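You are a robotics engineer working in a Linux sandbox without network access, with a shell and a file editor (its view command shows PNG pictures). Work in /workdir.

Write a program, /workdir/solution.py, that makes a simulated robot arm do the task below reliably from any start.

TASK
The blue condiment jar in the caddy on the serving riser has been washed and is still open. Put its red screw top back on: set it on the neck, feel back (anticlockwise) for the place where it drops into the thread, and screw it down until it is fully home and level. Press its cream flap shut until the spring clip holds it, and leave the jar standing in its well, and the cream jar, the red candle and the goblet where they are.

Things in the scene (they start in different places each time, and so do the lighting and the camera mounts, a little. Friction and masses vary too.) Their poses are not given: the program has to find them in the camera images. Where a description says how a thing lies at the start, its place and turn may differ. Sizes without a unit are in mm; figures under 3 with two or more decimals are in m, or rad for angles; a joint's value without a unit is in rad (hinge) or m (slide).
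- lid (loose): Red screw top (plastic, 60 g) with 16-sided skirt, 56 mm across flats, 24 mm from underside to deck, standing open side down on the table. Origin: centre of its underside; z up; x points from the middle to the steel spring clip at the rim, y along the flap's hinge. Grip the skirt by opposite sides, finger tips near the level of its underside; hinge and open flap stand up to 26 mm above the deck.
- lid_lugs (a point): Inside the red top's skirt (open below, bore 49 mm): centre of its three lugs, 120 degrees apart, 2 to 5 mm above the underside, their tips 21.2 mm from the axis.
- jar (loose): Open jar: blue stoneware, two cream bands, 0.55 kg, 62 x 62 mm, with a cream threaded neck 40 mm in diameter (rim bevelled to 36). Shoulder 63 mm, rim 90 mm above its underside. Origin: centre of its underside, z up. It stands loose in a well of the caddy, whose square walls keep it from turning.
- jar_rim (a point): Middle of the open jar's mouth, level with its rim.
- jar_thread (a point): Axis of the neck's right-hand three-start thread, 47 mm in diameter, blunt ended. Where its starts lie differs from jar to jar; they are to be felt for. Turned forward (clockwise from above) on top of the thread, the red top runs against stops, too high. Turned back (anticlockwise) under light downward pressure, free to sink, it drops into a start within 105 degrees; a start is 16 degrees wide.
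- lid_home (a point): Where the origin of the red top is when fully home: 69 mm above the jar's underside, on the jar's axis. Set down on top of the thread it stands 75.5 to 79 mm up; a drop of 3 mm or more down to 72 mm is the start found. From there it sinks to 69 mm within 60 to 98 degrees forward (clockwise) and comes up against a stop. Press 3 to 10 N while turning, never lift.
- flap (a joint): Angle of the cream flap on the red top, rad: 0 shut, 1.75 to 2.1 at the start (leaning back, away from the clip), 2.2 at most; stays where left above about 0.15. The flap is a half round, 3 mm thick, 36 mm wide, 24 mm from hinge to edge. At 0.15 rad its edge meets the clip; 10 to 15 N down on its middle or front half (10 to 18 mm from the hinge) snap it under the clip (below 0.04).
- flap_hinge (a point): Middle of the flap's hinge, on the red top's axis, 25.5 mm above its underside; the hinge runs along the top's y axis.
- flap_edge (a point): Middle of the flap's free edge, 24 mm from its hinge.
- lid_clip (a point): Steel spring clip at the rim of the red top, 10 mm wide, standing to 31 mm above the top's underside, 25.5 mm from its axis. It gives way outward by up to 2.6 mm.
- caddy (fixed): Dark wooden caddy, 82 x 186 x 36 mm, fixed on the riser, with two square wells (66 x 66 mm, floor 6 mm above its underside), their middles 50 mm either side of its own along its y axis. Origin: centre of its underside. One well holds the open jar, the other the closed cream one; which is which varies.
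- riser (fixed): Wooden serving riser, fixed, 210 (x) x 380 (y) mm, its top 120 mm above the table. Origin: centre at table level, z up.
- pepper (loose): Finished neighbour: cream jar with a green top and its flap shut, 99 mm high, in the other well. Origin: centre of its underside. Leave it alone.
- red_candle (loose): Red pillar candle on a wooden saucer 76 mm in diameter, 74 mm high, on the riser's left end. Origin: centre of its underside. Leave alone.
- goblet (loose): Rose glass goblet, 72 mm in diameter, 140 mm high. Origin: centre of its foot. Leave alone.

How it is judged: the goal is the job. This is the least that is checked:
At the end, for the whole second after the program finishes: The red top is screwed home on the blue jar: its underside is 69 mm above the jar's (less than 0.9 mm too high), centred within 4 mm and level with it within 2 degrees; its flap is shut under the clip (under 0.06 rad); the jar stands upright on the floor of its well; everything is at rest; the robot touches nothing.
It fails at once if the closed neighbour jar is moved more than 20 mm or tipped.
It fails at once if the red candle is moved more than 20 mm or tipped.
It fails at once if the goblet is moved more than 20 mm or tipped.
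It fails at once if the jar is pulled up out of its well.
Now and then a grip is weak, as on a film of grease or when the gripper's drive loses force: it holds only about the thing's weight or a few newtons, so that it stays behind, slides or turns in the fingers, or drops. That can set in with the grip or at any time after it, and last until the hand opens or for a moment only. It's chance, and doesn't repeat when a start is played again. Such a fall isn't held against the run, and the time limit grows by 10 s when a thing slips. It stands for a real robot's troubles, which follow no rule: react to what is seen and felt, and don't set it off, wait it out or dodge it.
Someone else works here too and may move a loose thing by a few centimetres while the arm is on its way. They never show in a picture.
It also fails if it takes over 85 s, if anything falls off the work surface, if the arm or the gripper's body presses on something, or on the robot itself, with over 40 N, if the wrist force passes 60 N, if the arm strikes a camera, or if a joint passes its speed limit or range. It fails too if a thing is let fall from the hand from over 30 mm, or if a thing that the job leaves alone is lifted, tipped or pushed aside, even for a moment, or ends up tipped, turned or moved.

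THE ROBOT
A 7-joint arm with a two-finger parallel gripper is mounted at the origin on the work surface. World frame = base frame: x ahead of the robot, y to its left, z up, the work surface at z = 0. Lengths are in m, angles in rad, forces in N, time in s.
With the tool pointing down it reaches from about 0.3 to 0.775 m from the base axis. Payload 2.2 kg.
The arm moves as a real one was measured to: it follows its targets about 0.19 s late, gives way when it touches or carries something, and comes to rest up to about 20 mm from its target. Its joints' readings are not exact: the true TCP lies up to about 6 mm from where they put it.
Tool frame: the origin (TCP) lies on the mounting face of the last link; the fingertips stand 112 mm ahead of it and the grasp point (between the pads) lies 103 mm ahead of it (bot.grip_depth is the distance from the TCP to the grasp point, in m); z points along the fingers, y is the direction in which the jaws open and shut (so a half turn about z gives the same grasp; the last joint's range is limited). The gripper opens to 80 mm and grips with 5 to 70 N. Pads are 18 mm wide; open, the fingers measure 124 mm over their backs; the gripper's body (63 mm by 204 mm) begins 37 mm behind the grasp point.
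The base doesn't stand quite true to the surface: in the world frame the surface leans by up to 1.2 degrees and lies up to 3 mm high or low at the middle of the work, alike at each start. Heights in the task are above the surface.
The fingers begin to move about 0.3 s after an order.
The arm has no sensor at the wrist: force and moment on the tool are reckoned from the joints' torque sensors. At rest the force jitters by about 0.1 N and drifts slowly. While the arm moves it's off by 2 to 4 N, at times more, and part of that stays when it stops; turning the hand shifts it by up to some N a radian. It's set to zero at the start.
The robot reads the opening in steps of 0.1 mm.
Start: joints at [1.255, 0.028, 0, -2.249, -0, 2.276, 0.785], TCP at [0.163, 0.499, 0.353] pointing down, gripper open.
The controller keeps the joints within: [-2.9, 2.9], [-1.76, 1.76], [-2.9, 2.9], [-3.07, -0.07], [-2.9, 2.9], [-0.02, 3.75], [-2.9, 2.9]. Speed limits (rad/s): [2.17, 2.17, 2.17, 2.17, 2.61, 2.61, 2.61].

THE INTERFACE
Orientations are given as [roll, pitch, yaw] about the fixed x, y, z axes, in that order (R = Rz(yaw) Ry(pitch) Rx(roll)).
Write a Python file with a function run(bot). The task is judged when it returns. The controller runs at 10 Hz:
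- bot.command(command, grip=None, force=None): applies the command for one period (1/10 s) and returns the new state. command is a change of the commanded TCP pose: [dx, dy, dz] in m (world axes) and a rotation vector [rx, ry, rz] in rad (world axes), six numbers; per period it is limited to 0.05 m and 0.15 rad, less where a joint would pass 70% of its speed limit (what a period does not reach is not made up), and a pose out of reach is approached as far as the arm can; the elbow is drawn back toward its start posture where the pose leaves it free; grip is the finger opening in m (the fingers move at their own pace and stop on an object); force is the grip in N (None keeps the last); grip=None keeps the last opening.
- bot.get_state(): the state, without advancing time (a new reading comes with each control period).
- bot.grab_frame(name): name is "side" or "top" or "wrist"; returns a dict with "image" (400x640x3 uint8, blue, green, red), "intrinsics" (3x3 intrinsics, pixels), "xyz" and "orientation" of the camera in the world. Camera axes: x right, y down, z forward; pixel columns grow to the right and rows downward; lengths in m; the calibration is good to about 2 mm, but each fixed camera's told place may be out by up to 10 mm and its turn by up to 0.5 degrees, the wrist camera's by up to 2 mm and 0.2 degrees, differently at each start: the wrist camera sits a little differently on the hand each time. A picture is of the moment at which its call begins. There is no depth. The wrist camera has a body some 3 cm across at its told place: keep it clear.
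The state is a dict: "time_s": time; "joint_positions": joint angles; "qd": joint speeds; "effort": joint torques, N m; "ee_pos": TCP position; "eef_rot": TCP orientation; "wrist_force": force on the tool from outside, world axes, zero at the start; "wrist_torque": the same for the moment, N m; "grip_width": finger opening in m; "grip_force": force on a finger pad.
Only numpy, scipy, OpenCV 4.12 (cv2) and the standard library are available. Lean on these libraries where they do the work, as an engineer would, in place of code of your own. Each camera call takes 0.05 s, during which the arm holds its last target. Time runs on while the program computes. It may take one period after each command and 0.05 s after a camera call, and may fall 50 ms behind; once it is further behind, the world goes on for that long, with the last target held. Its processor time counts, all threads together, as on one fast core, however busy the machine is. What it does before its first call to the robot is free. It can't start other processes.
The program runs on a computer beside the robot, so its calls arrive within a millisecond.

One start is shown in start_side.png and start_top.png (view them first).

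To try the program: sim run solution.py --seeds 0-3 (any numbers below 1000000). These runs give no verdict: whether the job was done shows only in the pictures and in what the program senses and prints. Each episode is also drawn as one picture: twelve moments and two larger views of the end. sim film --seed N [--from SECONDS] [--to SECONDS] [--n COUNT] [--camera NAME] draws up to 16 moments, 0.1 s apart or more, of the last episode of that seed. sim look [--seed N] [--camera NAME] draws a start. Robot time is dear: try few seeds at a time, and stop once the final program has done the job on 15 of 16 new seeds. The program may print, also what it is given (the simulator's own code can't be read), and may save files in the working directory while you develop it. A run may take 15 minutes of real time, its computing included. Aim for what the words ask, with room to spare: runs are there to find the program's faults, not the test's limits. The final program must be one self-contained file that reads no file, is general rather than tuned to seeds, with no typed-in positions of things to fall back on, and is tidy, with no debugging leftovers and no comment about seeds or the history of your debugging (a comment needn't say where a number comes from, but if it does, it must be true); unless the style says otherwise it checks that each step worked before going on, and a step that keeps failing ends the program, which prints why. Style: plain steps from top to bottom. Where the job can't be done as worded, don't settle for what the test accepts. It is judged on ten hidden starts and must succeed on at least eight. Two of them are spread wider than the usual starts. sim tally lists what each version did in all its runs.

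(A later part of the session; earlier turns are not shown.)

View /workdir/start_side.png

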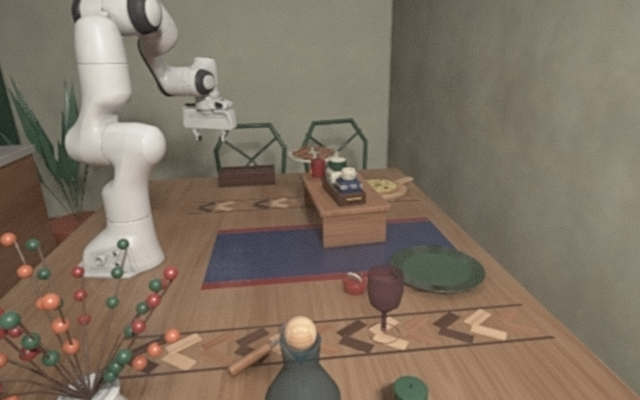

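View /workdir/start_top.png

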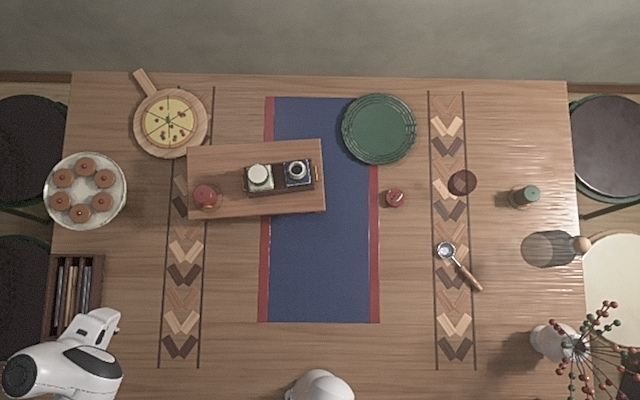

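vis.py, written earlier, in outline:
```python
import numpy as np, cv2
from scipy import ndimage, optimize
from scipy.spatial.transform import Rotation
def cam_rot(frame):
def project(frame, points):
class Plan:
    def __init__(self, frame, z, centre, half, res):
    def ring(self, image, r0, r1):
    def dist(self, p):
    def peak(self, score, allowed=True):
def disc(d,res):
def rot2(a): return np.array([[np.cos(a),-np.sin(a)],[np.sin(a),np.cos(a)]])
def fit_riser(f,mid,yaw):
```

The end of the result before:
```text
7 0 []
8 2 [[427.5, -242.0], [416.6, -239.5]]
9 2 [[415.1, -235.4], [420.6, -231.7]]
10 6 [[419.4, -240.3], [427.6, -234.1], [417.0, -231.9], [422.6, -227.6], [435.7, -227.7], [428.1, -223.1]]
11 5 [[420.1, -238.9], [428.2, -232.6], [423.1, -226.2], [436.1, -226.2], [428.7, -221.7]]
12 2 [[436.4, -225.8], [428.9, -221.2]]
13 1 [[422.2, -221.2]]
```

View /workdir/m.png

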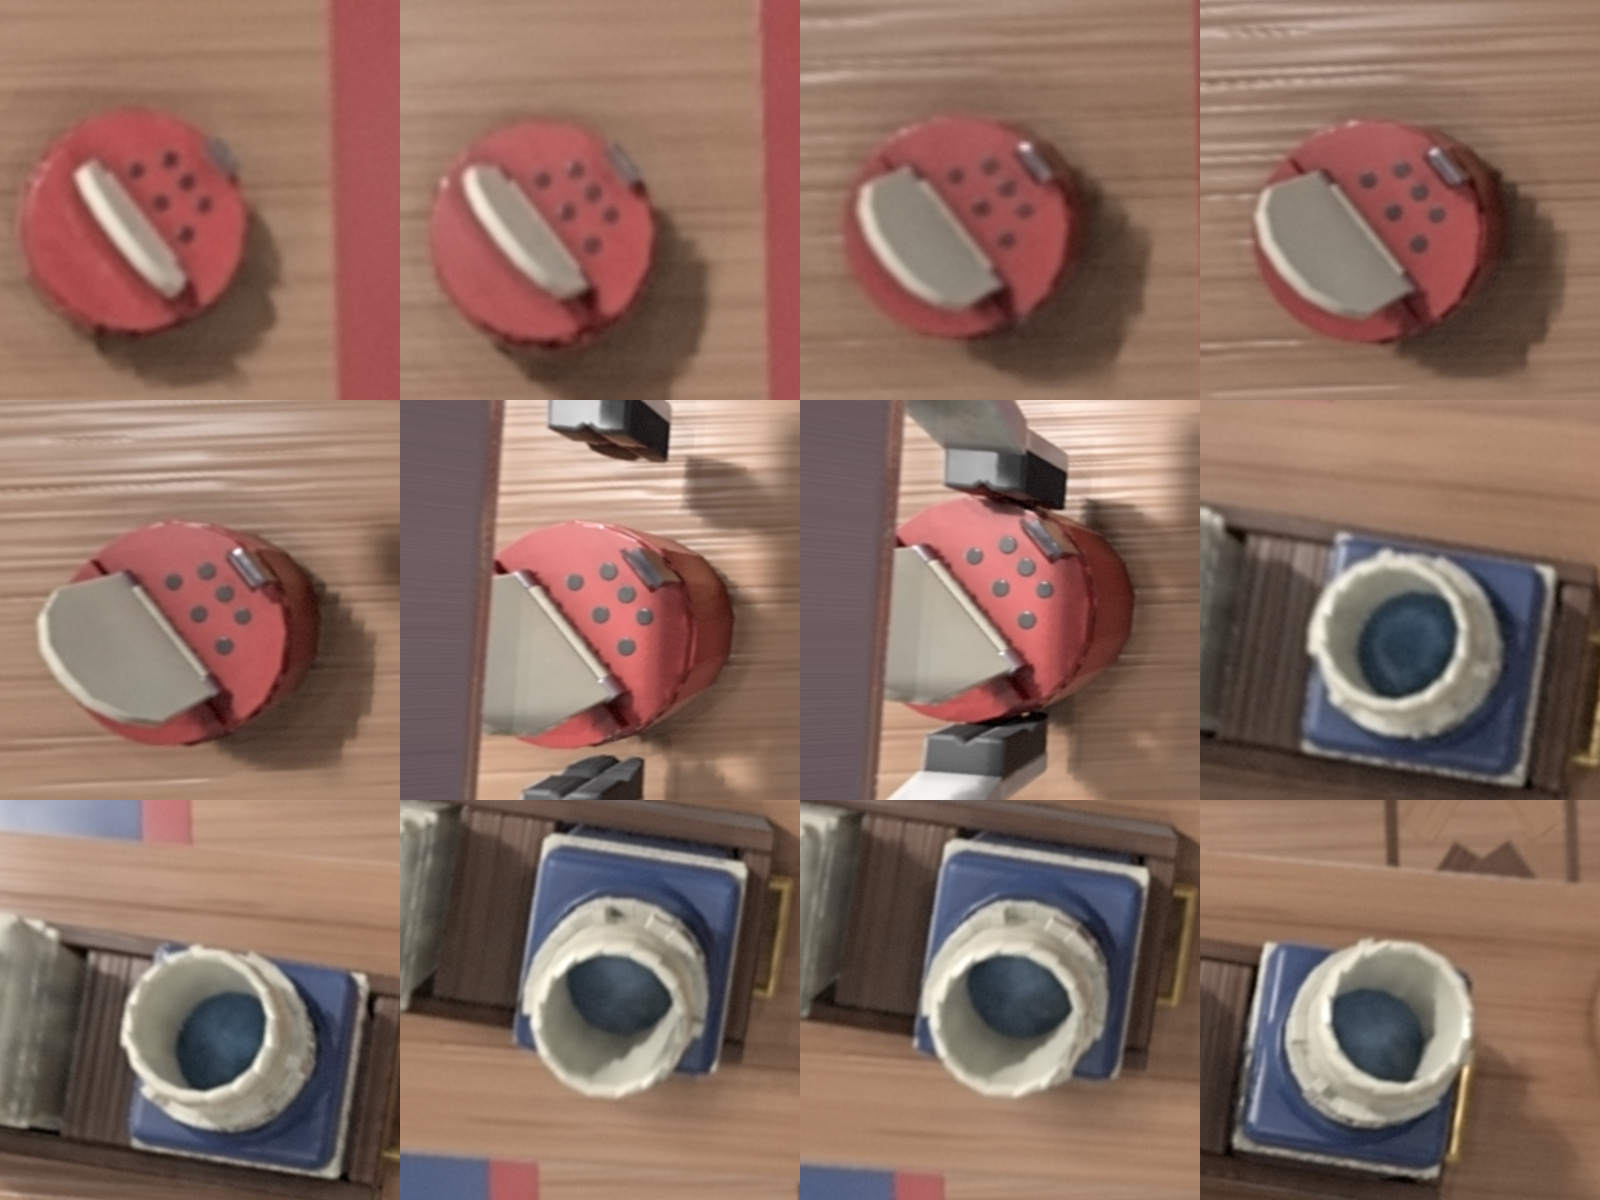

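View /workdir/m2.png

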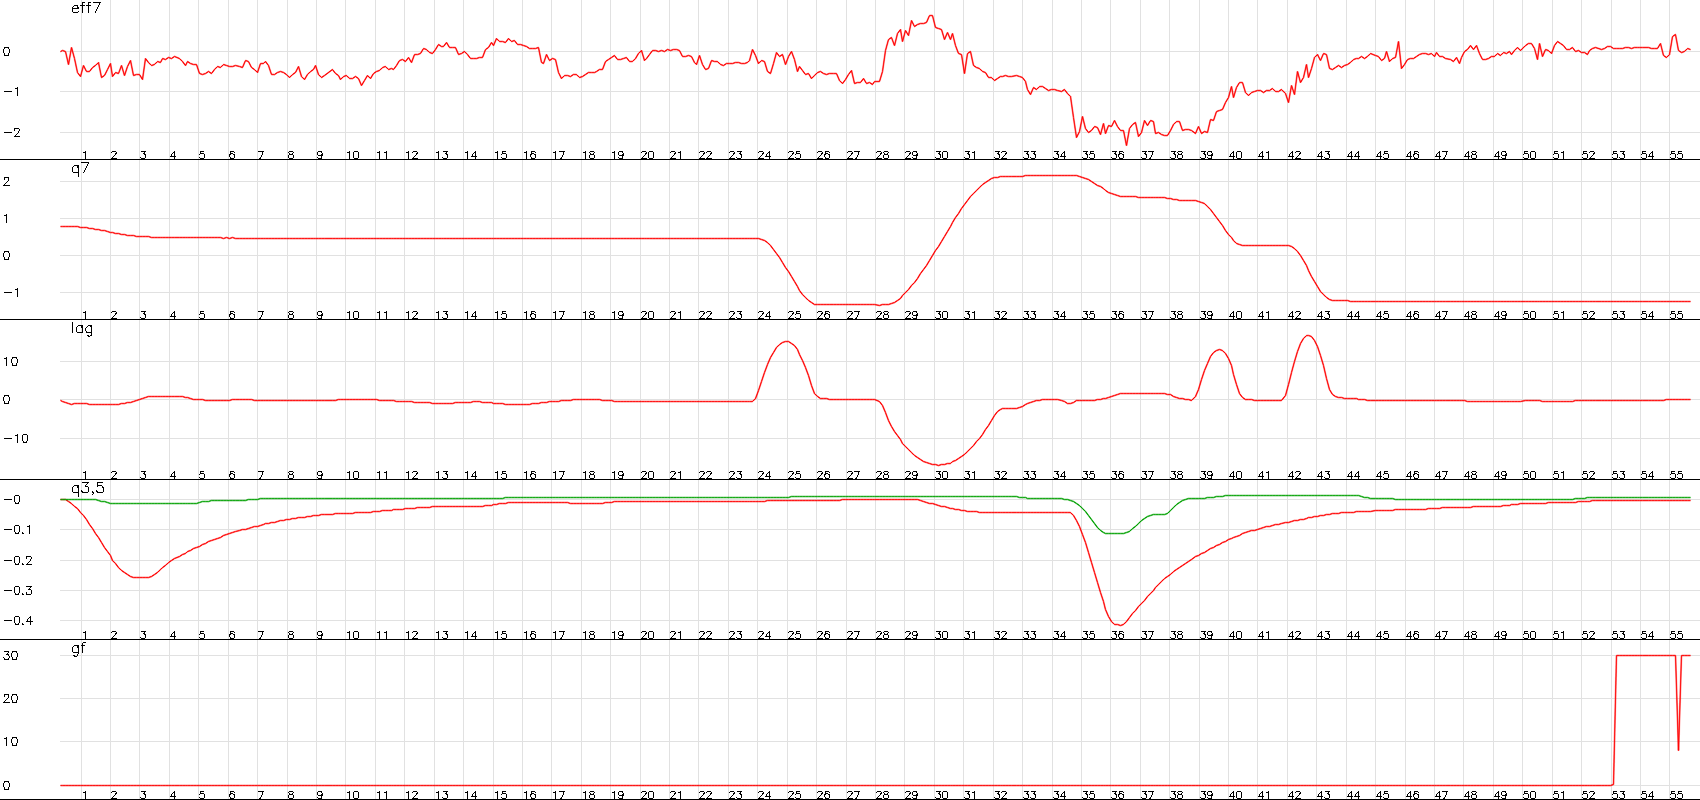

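```bash
cd /workdir; cat > p4.py <<'E'
from vis import *
import pickle
np.set_printoptions(precision=2,suppress=True,linewidth=200)
log,fr=pickle.load(open('d/e1.pkl','rb'))
w=[f for f in fr if f['cam']=='wrist']
def circ(r,z,a): return np.c_[r*np.cos(a),r*np.sin(a),np.full(len(a),z)]
tiles=[]
for i in (1,2,4,6):
    f=w[i]; c=np.array([.4835,.2605,.221])
    p=project(f,c).astype(int); S=7
    im=cv2.resize(f['image'][p[1]-70:p[1]+50,p[0]-60:p[0]+60],None,fx=S,fy=S,interpolation=cv2.INTER_CUBIC)
    img=f['image'].astype(np.float32)
    feat=img[...,1]
    def model(x):
        c=x[:3]; d=f['xyz']-c; az=np.arctan2(d[1],d[0])
        out=[]
        for r,z,a0,span,sg in ((.016,0,0,1.0,1),(.016,-.027,np.pi,.9,1),(.0188,-.0005,np.pi,1.0,-1),(.0235,-.022,0,1.2,-1)):
            a=az+a0+np.linspace(-span,span,25)
            out.append((c+circ(r,z,a),c+circ(r+.001,z,a),np.full(25,sg)))
        return [np.concatenate(o) for o in zip(*out)]
    x=c.copy()
    for W in (8,5,3,3):
        P,Q,sg=model(x); u=project(f,P); n=project(f,Q)-u; n/=np.linalg.norm(n,axis=1)[:,None]
        s=np.arange(-W,W+.1,.25); g=(u[:,None]+s[None,:,None]*n[:,None]).astype(np.float32)
        pr=ndimage.gaussian_filter1d(cv2.remap(feat,g,None,cv2.INTER_LINEAR),3,order=1,mode='nearest')*sg[:,None]
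        tgt=u+n*s[pr.argmax(1)][:,None]
        res=lambda x:((project(f,model(x)[0])-tgt)*n).sum(1)
        r=optimize.least_squares(res,x,loss='cauchy',f_scale=.7,x_scale=.001); x=r.x
    print(i,x*1e3,np.median(r.fun.reshape(4,-1),axis=1),np.std(r.fun.reshape(4,-1),axis=1))
    for pts,col in ((tgt,(0,0,255)),(project(f,model(x)[0]),(0,255,0))):
        for q in pts: cv2.circle(im,tuple(((q-p+[60,70]+.5)*S).astype(int)),2,col,-1)
    tiles.append(im)
cv2.imwrite('m.png',np.vstack([np.hstack(tiles[:2]),np.hstack(tiles[2:])]))
E
python3 p4.py
```

View /workdir/m.png

```text
1 [491.9  259.91 225.51] [-0.02  0.01  0.02  0.01] [0.29 0.26 0.82 0.61]
2 [489.48 261.78 221.52] [-0.03 -1.72  0.53 -0.3 ] [0.27 0.34 0.85 0.78]
4 [485.03 262.48 220.25] [-0.2  -2.47  0.06  0.25] [0.24 0.27 0.41 0.93]
6 [487.25 257.69 219.72] [ 0.27 -2.    0.28 -0.46] [0.41 0.28 0.42 0.82]
```

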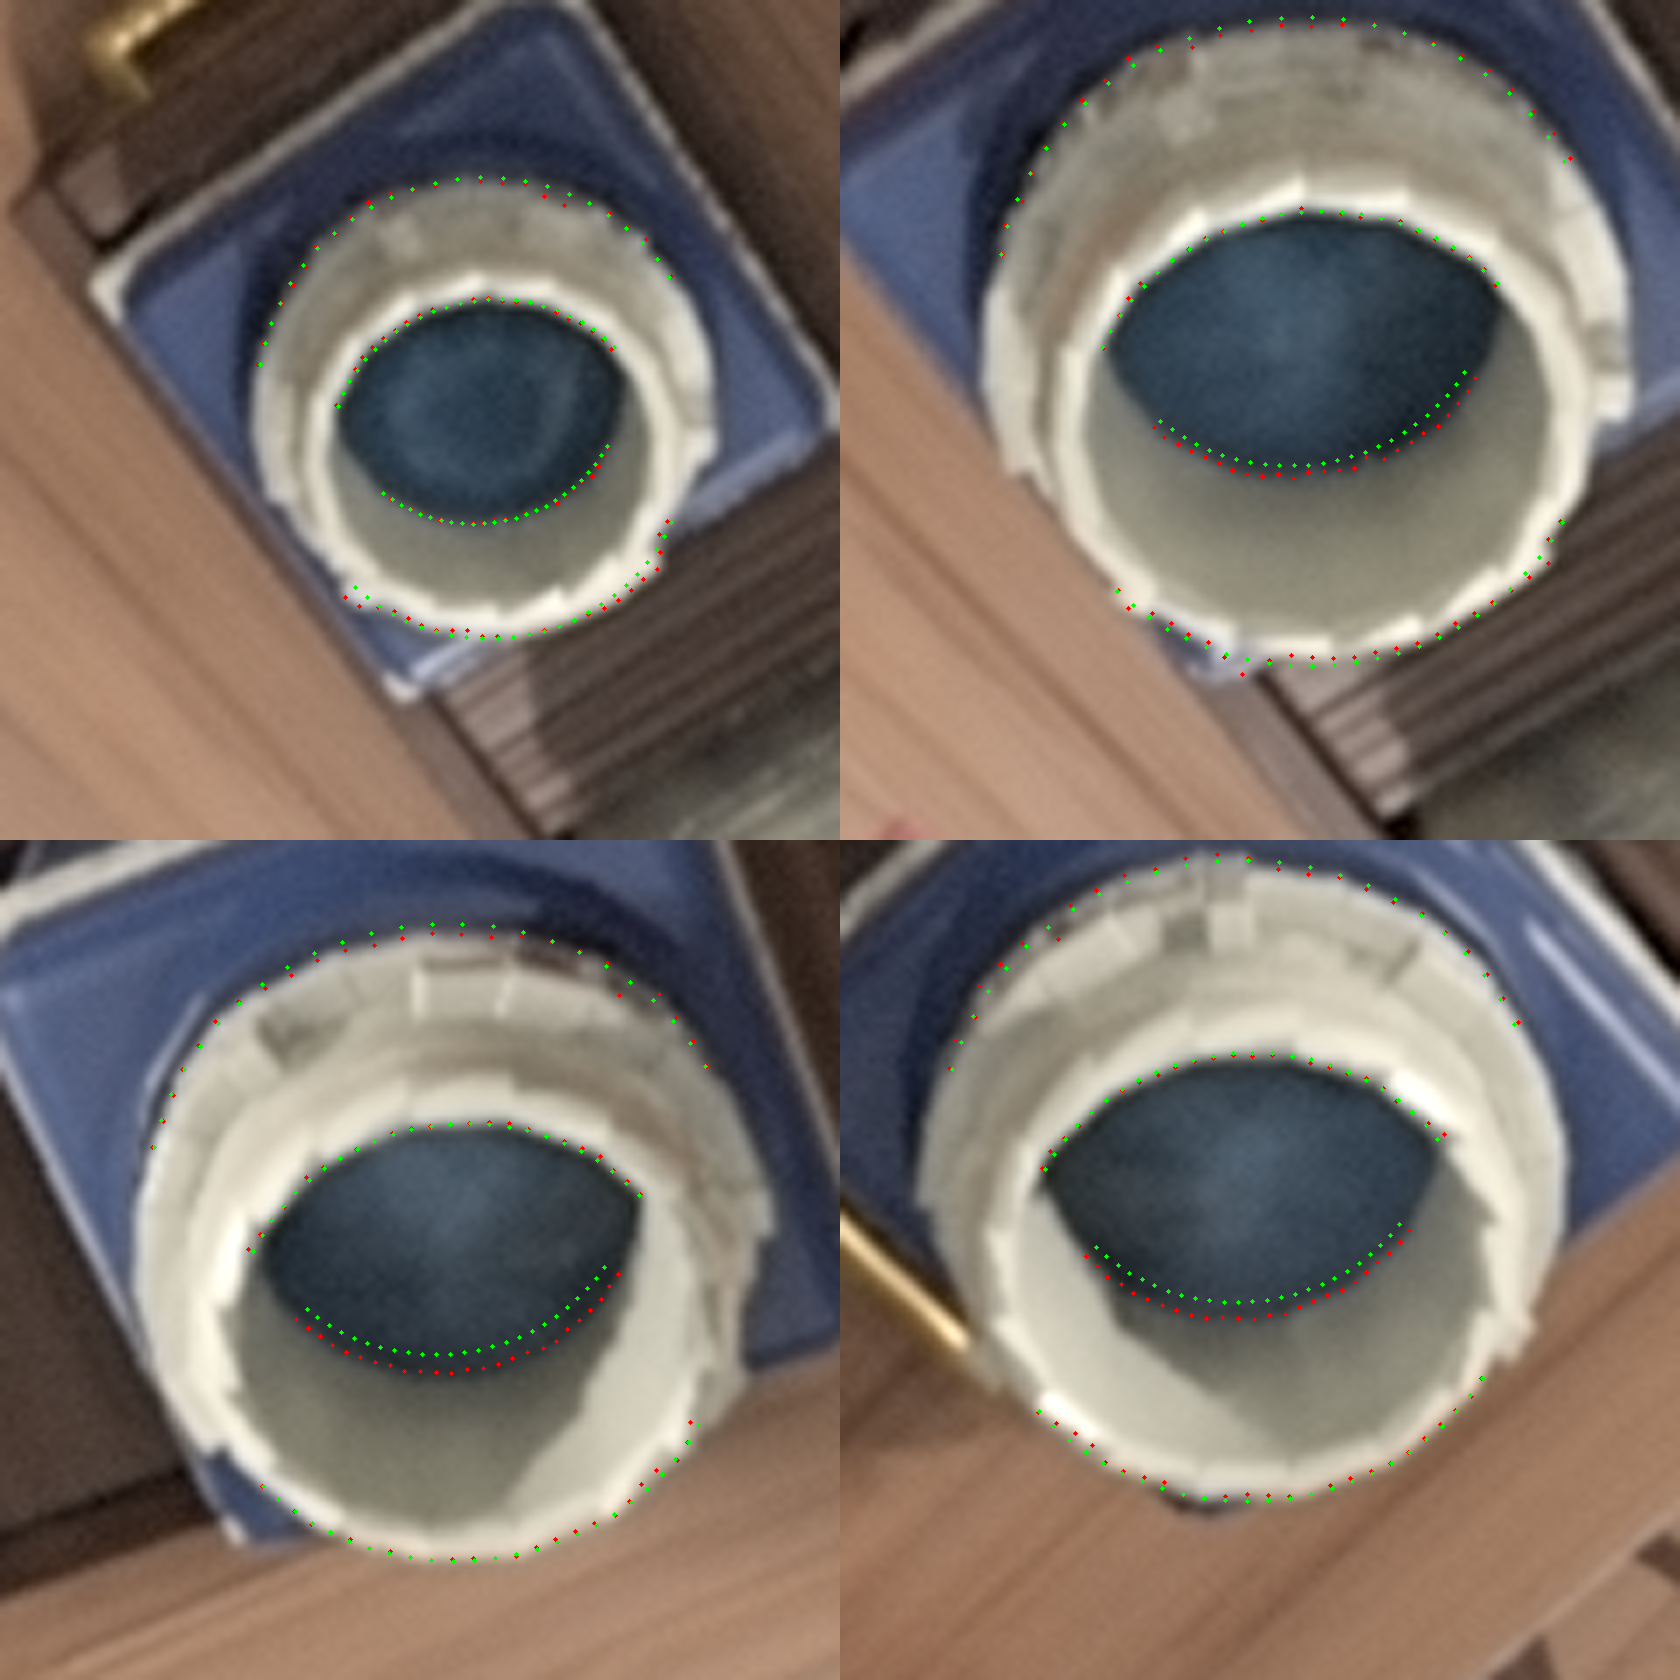

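```bash
cd /workdir; cat > p5.py <<'E'
from vis import *
import pickle
np.set_printoptions(precision=2,suppress=True,linewidth=200)
log,fr=pickle.load(open('d/e1.pkl','rb'))
w=[f for f in fr if f['cam']=='wrist']
def circ(r,z,a): return np.c_[r*np.cos(a),r*np.sin(a),np.full(len(a),z)]
def model(f,c,g):
    d=f['xyz']-c; az=np.arctan2(d[1],d[0]); out=[]
    for r,z,a0,span,sg in ((g[0],0,0,1.0,1),(g[0],g[1],np.pi,.9,1),(g[2],-.0005,np.pi,1.0,-1),(.0235,g[3],0,1.2,-1)):
        a=az+a0+np.linspace(-span,span,25)
        out.append((c+circ(r,z,a),c+circ(r+.001,z,a),np.full(25,sg)))
    return [np.concatenate(o) for o in zip(*out)]
g=np.array([.016,-.024,.0188,-.022]); data=[]
for i in range(7):
    f=w[i]; x=np.array([.4868,.2606,.219]);feat=f['image'][...,1].astype(np.float32)
    for W in (8,5,3,3):
        P,Q,sg=model(f,x,g); u=project(f,P); n=project(f,Q)-u; n/=np.linalg.norm(n,axis=1)[:,None]
        s=np.arange(-W,W+.1,.25); gr=(u[:,None]+s[None,:,None]*n[:,None]).astype(np.float32)
        pr=ndimage.gaussian_filter1d(cv2.remap(feat,gr,None,cv2.INTER_LINEAR),3,order=1,mode='nearest')*sg[:,None]
        tgt=u+n*s[pr.argmax(1)][:,None]
        r=optimize.least_squares(lambda x:((project(f,model(f,x,g)[0])-tgt)*n).sum(1),x,loss='cauchy',f_scale=.7,x_scale=.001); x=r.x
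    d=x-f['xyz']; print(i,x*1e3,'at z=219',(f['xyz']+d*(.219-f['xyz'][2])/d[2])*1e3,np.median(r.fun.reshape(4,-1),axis=1),f['st']['joint_positions'])
    data.append((f,tgt,n))
def res(v):
    out=[]
    for f,tgt,n in data:
        Rt=Rotation.from_euler('xyz',f['st']['eef_rot']); f2=dict(f,xyz=f['xyz']+Rt.apply([*v[3:5],0]))
        out.append(((project(f2,model(f2,v[:3],v[5:])[0])-tgt)*n).sum(1))
    return np.concatenate(out)
r=optimize.least_squares(res,np.r_[x,0,0,g],loss='soft_l1',x_scale=.001); print(r.x*1e3); print(np.median(r.fun.reshape(7,4,-1),axis=2))
E
python3 p5.py
```

```text
0 [491.51 260.04 223.9 ] at z=219 [490.75 258.69 219.  ] [ 0.02  0.77 -0.7   0.04] [ 0.7  -0.03 -0.2  -2.07 -0.01  2.06  0.51]
1 [491.6  259.62 223.44] at z=219 [490.84 258.39 219.  ] [-0.    0.75 -0.5  -0.  ] [ 0.6  -0.01 -0.11 -2.03 -0.    2.02  0.48]
2 [489.48 261.62 220.79] at z=219 [489.   260.91 219.  ] [ 0.21  0.01 -0.   -0.26] [ 0.54  0.06 -0.05 -2.14  0.    2.19  0.48]
3 [484.85 262.77 220.34] at z=219 [485.56 262.53 219.  ] [-0.26 -1.25  0.23  0.22] [ 0.49  0.04 -0.   -2.17  0.01  2.22 -1.32]
4 [484.99 262.48 220.38] at z=219 [485.67 262.21 219.  ] [-0.25 -1.28  0.2   0.22] [ 0.49  0.05  0.   -2.14  0.01  2.19 -1.33]
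5 [487.45 257.8  219.73] at z=219 [487.2  258.04 219.  ] [ 0.23 -0.27  0.21 -0.79] [ 0.54  0.06 -0.04 -2.14  0.01  2.19  2.14]
6 [487.34 257.76 219.73] at z=219 [487.1  258.02 219.  ] [ 0.19 -0.45  0.29 -0.55] [ 0.54  0.06 -0.04 -2.14  0.    2.19  2.18]
[487.01 260.14 215.92  -1.33  -1.57  15.83 -20.99  19.96 -21.93]
[[ 0.61  0.22 -1.55  0.24]
 [ 0.93  0.29 -1.76  0.61]
 [ 0.27  0.7  -0.18 -0.81]
 [-0.74  0.07  0.43 -0.79]
 [-0.43 -0.31  0.05 -0.34]
 [ 0.67  0.02  0.03 -0.52]
 [ 0.84 -0.14  0.08 -0.37]]
```

```bash
cd /workdir; cat > p6.py <<'E'
from vis import *
import pickle
np.set_printoptions(precision=2,suppress=True,linewidth=200)
log,fr=pickle.load(open('d/e1.pkl','rb'))
w=[f for f in fr if f['cam']=='wrist']
def pair(i,j,z,c,h):
    a,b=(cv2.GaussianBlur(Plan(w[k],z,c,h,.0005).light,(0,0),1.5) for k in (i,j))
    M=np.eye(2,3,dtype=np.float32)
    sh,_=cv2.phaseCorrelate(a,b,cv2.createHanningWindow(a.shape[::-1],cv2.CV_32F)); M[:,2]=sh
    try: cc,M=cv2.findTransformECC(a,b,M,cv2.MOTION_AFFINE)
    except: print('fail');return
    m=np.array(a.shape)[::-1]/2
    print(i,j,z,'shift xy mm',((M@[*m,1]-m)*.5)[::-1],'scale',(np.sqrt(np.linalg.det(M[:,:2]))-1)*100,'rot',np.degrees(M[1,0]-M[0,1])/2,'cc',cc)
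    return np.hstack([cv2.resize(Plan(w[k],z,c,h,.0005).bgr,(400,400)) for k in (i,j)])
T=[pair(0,1,.186,(.487,.26),.04),pair(1,2,.186,(.487,.26),.04),pair(1,2,.197,(.46,.40),.025),pair(1,2,0,(.38,.52),.05),pair(1,2,.123,(.58,.1),.03),
pair(9,10,.024,(.432,-.249),.03),pair(10,11,.024,(.432,-.249),.03),pair(9,10,0,(.43,-.17),.05),pair(10,11,0,(.43,-.17),.04),pair(11,12,0,(.43,-.17),.03)]
T=[t for t in T if t is not None]
cv2.imwrite('m.png',np.vstack([np.hstack(T[i:i+2]) for i in range(0,len(T)-1,2)]))
for k in range(7,15): print(k,w[k]['st']['joint_positions'],np.degrees(w[k]['st']['eef_rot']))
E
python3 p6.py
```

```text
0 1 0.186 shift xy mm [-0.06 -0.14] scale -0.16935468 rot 0.39455608 cc 0.9997379164528903
1 2 0.186 shift xy mm [-0.5   0.11] scale 0.6496906 rot 2.3183389 cc 0.9924019966263694
1 2 0.197 shift xy mm [-0.03 -0.06] scale 0.43359995 rot -0.14582305 cc 0.9997081047692332
1 2 0 shift xy mm [ 0.41 -0.66] scale 0.32684803 rot 0.02089675 cc 0.9978817743126821
1 2 0.123 shift xy mm [-0.03  0.03] scale -0.018709898 rot 0.08960934 cc 0.9998930541663016
9 10 0.024 shift xy mm [ 0.11 -0.01] scale 0.7244587 rot -0.08793859 cc 0.998643803009253
10 11 0.024 shift xy mm [0.07 0.04] scale 0.37101507 rot 0.058903053 cc 0.9989965490631467
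9 10 0 shift xy mm [-0.15 -0.1 ] scale -0.17584562 rot 0.01906083 cc 0.9990623825130253
10 11 0 shift xy mm [ 0.42 -0.58] scale 0.28932095 rot -0.58679265 cc 0.9974503038358274
11 12 0 shift xy mm [-0.28  0.49] scale 0.065374374 rot 0.54001766 cc 0.9983631195138937
7 [-0.3   0.01 -0.2  -2.43  0.    2.44  1.48] [-179.96    0.03  -68.71]
8 [-0.42  0.01 -0.08 -2.43  0.02  2.45  0.27] [-179.58   -0.33    0.02]
9 [-0.46  0.01 -0.04 -2.43  0.    2.45 -1.22] [179.96  -0.13  86.05]
10 [-0.47  0.2  -0.03 -2.45  0.    2.65 -1.22] [-179.9     0.21   86.2 ]
11 [-0.49  0.33 -0.01 -2.44  0.    2.78 -1.22] [179.92   0.26  86.21]
12 [-0.49  0.45 -0.   -2.41  0.01  2.86 -1.22] [-180.     -0.01   85.97]
13 [-0.5   0.45 -0.   -2.41  0.01  2.86 -1.22] [179.94  -0.02  85.97]
14 [-0.5   0.29 -0.   -2.43  0.01  2.74 -1.22] [178.83   0.4   85.93]
```

```bash
cd /workdir; cat > p7.py <<'E'
from vis import *
import pickle
log,fr=pickle.load(open('d/e1.pkl','rb'))
w=[f for f in fr if f['cam']=='wrist']
T=[]
for k in (1,2):
    im=Plan(w[k],.165,(.487,.25),.07,.0002).bgr.copy()
    for v in range(0,700,50): cv2.line(im,(v,0),(v,700),(0,255,0),1); cv2.line(im,(0,v),(700,v),(0,255,0),1)
    T.append(im)
cv2.imwrite('m.png',np.hstack(T))
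E
python3 p7.py
```

View /workdir/m.png

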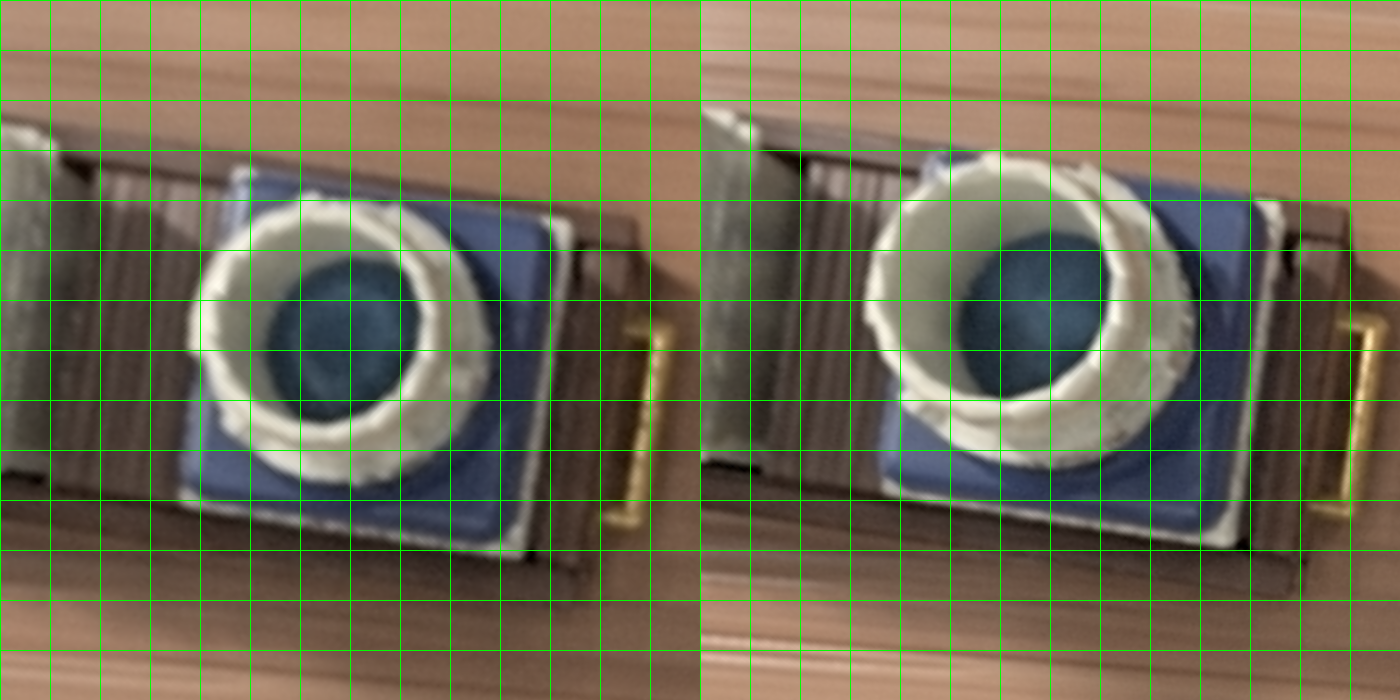

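```bash
cd /workdir; sed -i 's/cv2.phaseCorrelate(a,b,/cv2.phaseCorrelate(a.copy(),b.copy(),/' p6.py; python3 p6.py | head -10
```

```text
0 1 0.186 shift xy mm [-0.12 -0.4 ] scale 0.06818771 rot 0.048749052 cc 0.9854732199982706
1 2 0.186 shift xy mm [-3.92  0.31] scale 5.0982594 rot -0.074162245 cc 0.8862152213831311
1 2 0.197 shift xy mm [-0.56  0.68] scale 3.6803484 rot -7.02619 cc 0.7319707506646964
fail
1 2 0.123 shift xy mm [-0.05  8.17] scale 12.30309 rot -0.4088139 cc 0.6974365556447796
9 10 0.024 shift xy mm [1.78 1.13] scale 4.789138 rot -0.7377288 cc 0.8231721895647293
10 11 0.024 shift xy mm [0.94 1.13] scale -0.3128767 rot -1.8015379 cc 0.8525817988722825
9 10 0 shift xy mm [0.22 2.35] scale -0.39460063 rot 0.056418706 cc 0.8455145430012583
10 11 0 shift xy mm [47.48 23.53] scale 52.65901 rot 53.89141 cc 0.8536817627171028
11 12 0 shift xy mm [-7.79 -1.03] scale -41.050697 rot -6.3243093 cc 0.8862105178130087
```

```bash
cd /workdir; cat > fit.py <<'E'
from vis import *
MM=1e-3
def circle(radius, z, angles):
    return np.c_[radius*np.cos(angles), radius*np.sin(angles), np.full(len(angles), z)]
HOLES=np.array([[8,-10,24],[8,0,24],[8,10,24],[15,-7,24],[16,0,24],[15,7,24]])*MM
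FACES=np.arange(16)*np.pi/8
CORNERS=FACES-np.pi/16
CLIP=np.array([[x,y,z] for x in (23.5,27) for y in (-5,5) for z in (24,31)])*MM
FLAP=np.array([[0,-18],[15.9,-18],[21,-11.5],[24,-4],[24,4],[21,11.5],[15.9,18],[0,18]])*MM
def redness(image):
    image=image.astype(np.float32)
    return image[...,2]-1.35*image[...,1]
def lid_shapes(frame,pose):
    rot=Rotation.from_rotvec([pose[5],pose[6],0]).as_matrix()@Rotation.from_rotvec([0,0,pose[3]]).as_matrix()
    see=lambda p: project(frame,p@rot.T+pose[:3])
    c,s=np.cos(pose[4]),np.sin(pose[4])
    flap=np.vstack([np.c_[FLAP[:,0]*c-t*s,FLAP[:,1],.0255+FLAP[:,0]*s+t*c] for t in (-.0015,.0015)])
    skirt=np.vstack([circle(.02855,z,CORNERS) for z in (0,.024)])
    hole=circle(.002,0,np.arange(6)*np.pi/3)
    pts=see(np.vstack([skirt,(HOLES[:,None]+hole).reshape(-1,3),flap,CLIP]))
    return pts
SHAPES=[np.arange(32)]+[32+6*k+np.arange(6) for k in range(6)]+[68+np.arange(16),84+np.arange(8)]
def hulls(pts):
    return [s[cv2.convexHull(pts[s].astype(np.float32),returnPoints=False)[:,0]] for s in SHAPES]
def draw(pts,shape,values):
    im=np.zeros(shape,np.uint8)
    for h,v in zip(hulls(pts),values):
        cv2.fillConvexPoly(im,np.round(pts[h]*16).astype(np.int32),v,cv2.LINE_8,4)
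    return im
def coarse(frame,guess,reach,yaws,flaps=(1.8,2.05)):
    feat=np.tanh((redness(frame['image'])-12)/15)
    feat[380:]=0
    centre=project(frame,guess+[0,0,.024]); px=frame['intrinsics'][0][0]/np.linalg.norm(guess+[0,0,.024]-frame['xyz'])
    k=min(1,900/px); half=int(.05*px*k); R=int(reach*px*k)+1
    roi=cv2.warpAffine(cv2.GaussianBlur(feat,(0,0),.5/k),np.array([[k,0,half+R-k*centre[0]],[0,k,half+R-k*centre[1]]]),(2*(half+R)+1,)*2)
    best=(-9,)
    for yaw in yaws:
        for flap in flaps:
            pose=np.r_[guess,yaw,flap,0,0]
            lab=draw((lid_shapes(frame,pose)-centre)*k+half,(2*half+1,)*2,[1]+[2]*6+[3,3])
            rim=(cv2.dilate(lab,np.ones((7,7)))>0)&(lab==0)
            t=np.choose(lab,[0,1,-3,-1.5]).astype(np.float32)-.7*rim.astype(np.float32)
            sc=cv2.matchTemplate(roi,t/np.abs(t).sum(),cv2.TM_CCORR)
            _,v,_,at=cv2.minMaxLoc(sc)
            if v>best[0]: best=(v,pose,centre+(np.array(at)-R)/k)
    v,pose,uv=best
    pose[:2]=back_project(frame,uv,guess[2]+.024)[:2]
    return pose,v
def back_project(frame,uv,z):
    ray=cam_rot(frame)@np.linalg.solve(frame['intrinsics'],[*uv,1])
    return frame['xyz']+ray*(z-frame['xyz'][2])/ray[2]
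def find_edges(feature,pts,normals,reach):
    s=np.arange(-reach,reach+.1,.25)
    grid=(pts[:,None]+s[None,:,None]*normals[:,None]).astype(np.float32)
    slope=4*ndimage.gaussian_filter1d(cv2.remap(feature,grid,None,cv2.INTER_LINEAR),3,order=1,mode='nearest')
    k=(slope*np.exp(-.5*(s/reach)**2)).argmax(1)
    return pts+normals*s[k,None],slope[np.arange(len(k)),k]
def refine(frame,pose,sigma,hidden=None,dbg=None):
    feat=redness(frame['image']); start=pose.copy()
    for reach in (7,4,3,2):
        pts=lid_shapes(frame,pose); H=hulls(pts)
        A,B,T,K=[],[],[],[]
        for k,h in enumerate(H[:-1]):
            for a,b in zip(h,np.roll(h,-1)):
                n=max(int(np.linalg.norm(pts[a]-pts[b])/4),1 if 0<k<7 else 0)
                A+=[a]*n;B+=[b]*n;T+=list((np.arange(n)+.5)/n);K+=[k]*n
        A,B,T,K=map(np.array,(A,B,T,K))
        at=lambda p:p[A]+(p[B]-p[A])*T[:,None]
        u=at(pts); d=pts[B]-pts[A]; n=np.c_[d[:,1],-d[:,0]]/np.linalg.norm(d,axis=1)[:,None]
        n*=np.where(K==0,-1,1)[:,None]
        ok=u[:,1]<378
        for k in (7,8):
            h=pts[H[k]].astype(np.float32)
            ok&=(K==k)|np.array([cv2.pointPolygonTest(h,tuple(q),True)<-2 for q in u])
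        tgt,st=find_edges(feat,u,n,reach)
        wt=np.clip(st/10,0,1)*ok*np.where(K==7,.5,1)
        fun=lambda x:np.r_[((at(lid_shapes(frame,x))-tgt)*n).sum(1)*wt,(x-start)/sigma]
        r=optimize.least_squares(fun,pose,loss='cauchy',f_scale=.6,x_scale=[.001]*3+[.03]*4,max_nfev=6); pose=r.x
    e=((at(lid_shapes(frame,pose))-tgt)*n).sum(1)
    if dbg is not None: dbg.update(tgt=tgt[ok],u=at(lid_shapes(frame,pose))[ok],K=K[ok],e=e[ok],wt=wt[ok])
    return pose,float(np.mean((np.abs(e[ok])<1)&(wt[ok]>.2)))
E
cat > p8.py <<'E'
from fit import *
import pickle,time
np.set_printoptions(precision=2,suppress=True,linewidth=200)
log,fr=pickle.load(open('d/e1.pkl','rb'))
w=[f for f in fr if f['cam']=='wrist']
T=[]
for i in range(7,15):
    f=w[i]; t=time.process_time()
    g=np.array([.425,-.232,0.]) if i<14 else np.array([.432,-.235,.061])
    p0,v=coarse(f,g,.04 if i<11 else .015,np.arange(36)*np.pi/18); t1=time.process_time(); d={}
    p,q=refine(f,p0,np.array([.02,.02,.02,.5,.5,.001,.001]),dbg=d)
    print(i,'%.2f %.2f'%(t1-t,time.process_time()-t1),p0[:3]*1e3,p0[3:5],round(v,2),'|',p[:3]*1e3,np.degrees(p[3:]),round(q,2),[round(np.median(d['e'][m]),2) for m in (d['K']==0,(d['K']>0)&(d['K']<7),d['K']==7)])
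    c=project(f,p[:3]+[0,0,.02]); h=int(316*.038/np.linalg.norm(p[:3]+[0,0,.024]-f['xyz'])); S=240/h
    M=np.array([[S,0,240-S*c[0]],[0,S,240-S*c[1]]]); im=cv2.warpAffine(f['image'],M,(480,480),flags=cv2.INTER_CUBIC)
    for pts,col in ((d['tgt'],(255,0,0)),(d['u'],(0,255,0))):
        for q in pts: cv2.circle(im,tuple(np.round(M@[*q,1]).astype(int)),1,col,-1)
    T.append(im)
cv2.imwrite('m.png',np.vstack([np.hstack(T[:4]),np.hstack(T[4:])]))
E
python3 p8.py
```

View /workdir/m.png

```text
7 0.27 0.12 [ 430.26 -248.07    0.  ] [2.27 2.05] 0.64 | [ 430.02 -247.06   -2.59] [129.45 116.6    0.     0.  ] 0.99 [np.float64(0.02), np.float64(-0.38), np.float64(-0.03)]
8 0.25 0.12 [ 433.   -246.18    0.  ] [2.27 2.05] 0.64 | [ 431.14 -247.31   -3.9 ] [127.54 116.15   0.     0.  ] 1.0 [np.float64(-0.07), np.float64(-0.26), np.float64(-0.05)]
9 0.25 0.12 [ 431.1  -242.94    0.  ] [2.27 2.05] 0.62 | [ 431.59 -243.26   -0.22] [128.55 116.48  -0.     0.  ] 0.98 [np.float64(-0.03), np.float64(-0.26), np.float64(-0.26)]
10 0.25 0.12 [ 432.46 -239.77    0.  ] [2.27 2.05] 0.67 | [ 432.51 -239.6     1.09] [128.33 116.66  -0.    -0.  ] 0.99 [np.float64(0.02), np.float64(0.01), np.float64(-0.25)]
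11 0.19 0.13 [ 433.53 -238.85    0.  ] [2.27 2.05] 0.74 | [ 433.01 -237.75    1.49] [128.73 116.57  -0.    -0.  ] 0.98 [np.float64(-0.02), np.float64(-0.0), np.float64(-0.3)]
12 0.19 0.14 [ 434.2  -237.79    0.  ] [2.27 1.8 ] 0.59 | [ 433.17 -236.8     1.54] [128.93 113.99  -0.    -0.  ] 0.92 [np.float64(-0.01), np.float64(-0.05), np.float64(-0.25)]
13 0.19 0.13 [ 426.78 -238.57    0.  ] [2.27 1.8 ] 0.59 | [ 426.78 -236.46    2.09] [129.7  113.8   -0.01  -0.01] 0.89 [np.float64(-0.05), np.float64(-0.23), np.float64(-0.39)]
14 0.19 0.13 [ 434.89 -240.43   61.  ] [5.41 1.8 ] 0.54 | [ 434.71 -240.01   60.42] [310.96  97.73   0.01  -0.  ] 0.7 [np.float64(-0.01), np.float64(nan), np.float64(0.48)]
numpy/_core/fromnumeric.py:3860: RuntimeWarning: Mean of empty slice.
  return _methods._mean(a, axis=axis, dtype=dtype,
numpy/_core/_methods.py:144: RuntimeWarning: invalid value encountered in scalar divide
  ret = ret.dtype.type(ret / rcount)
```

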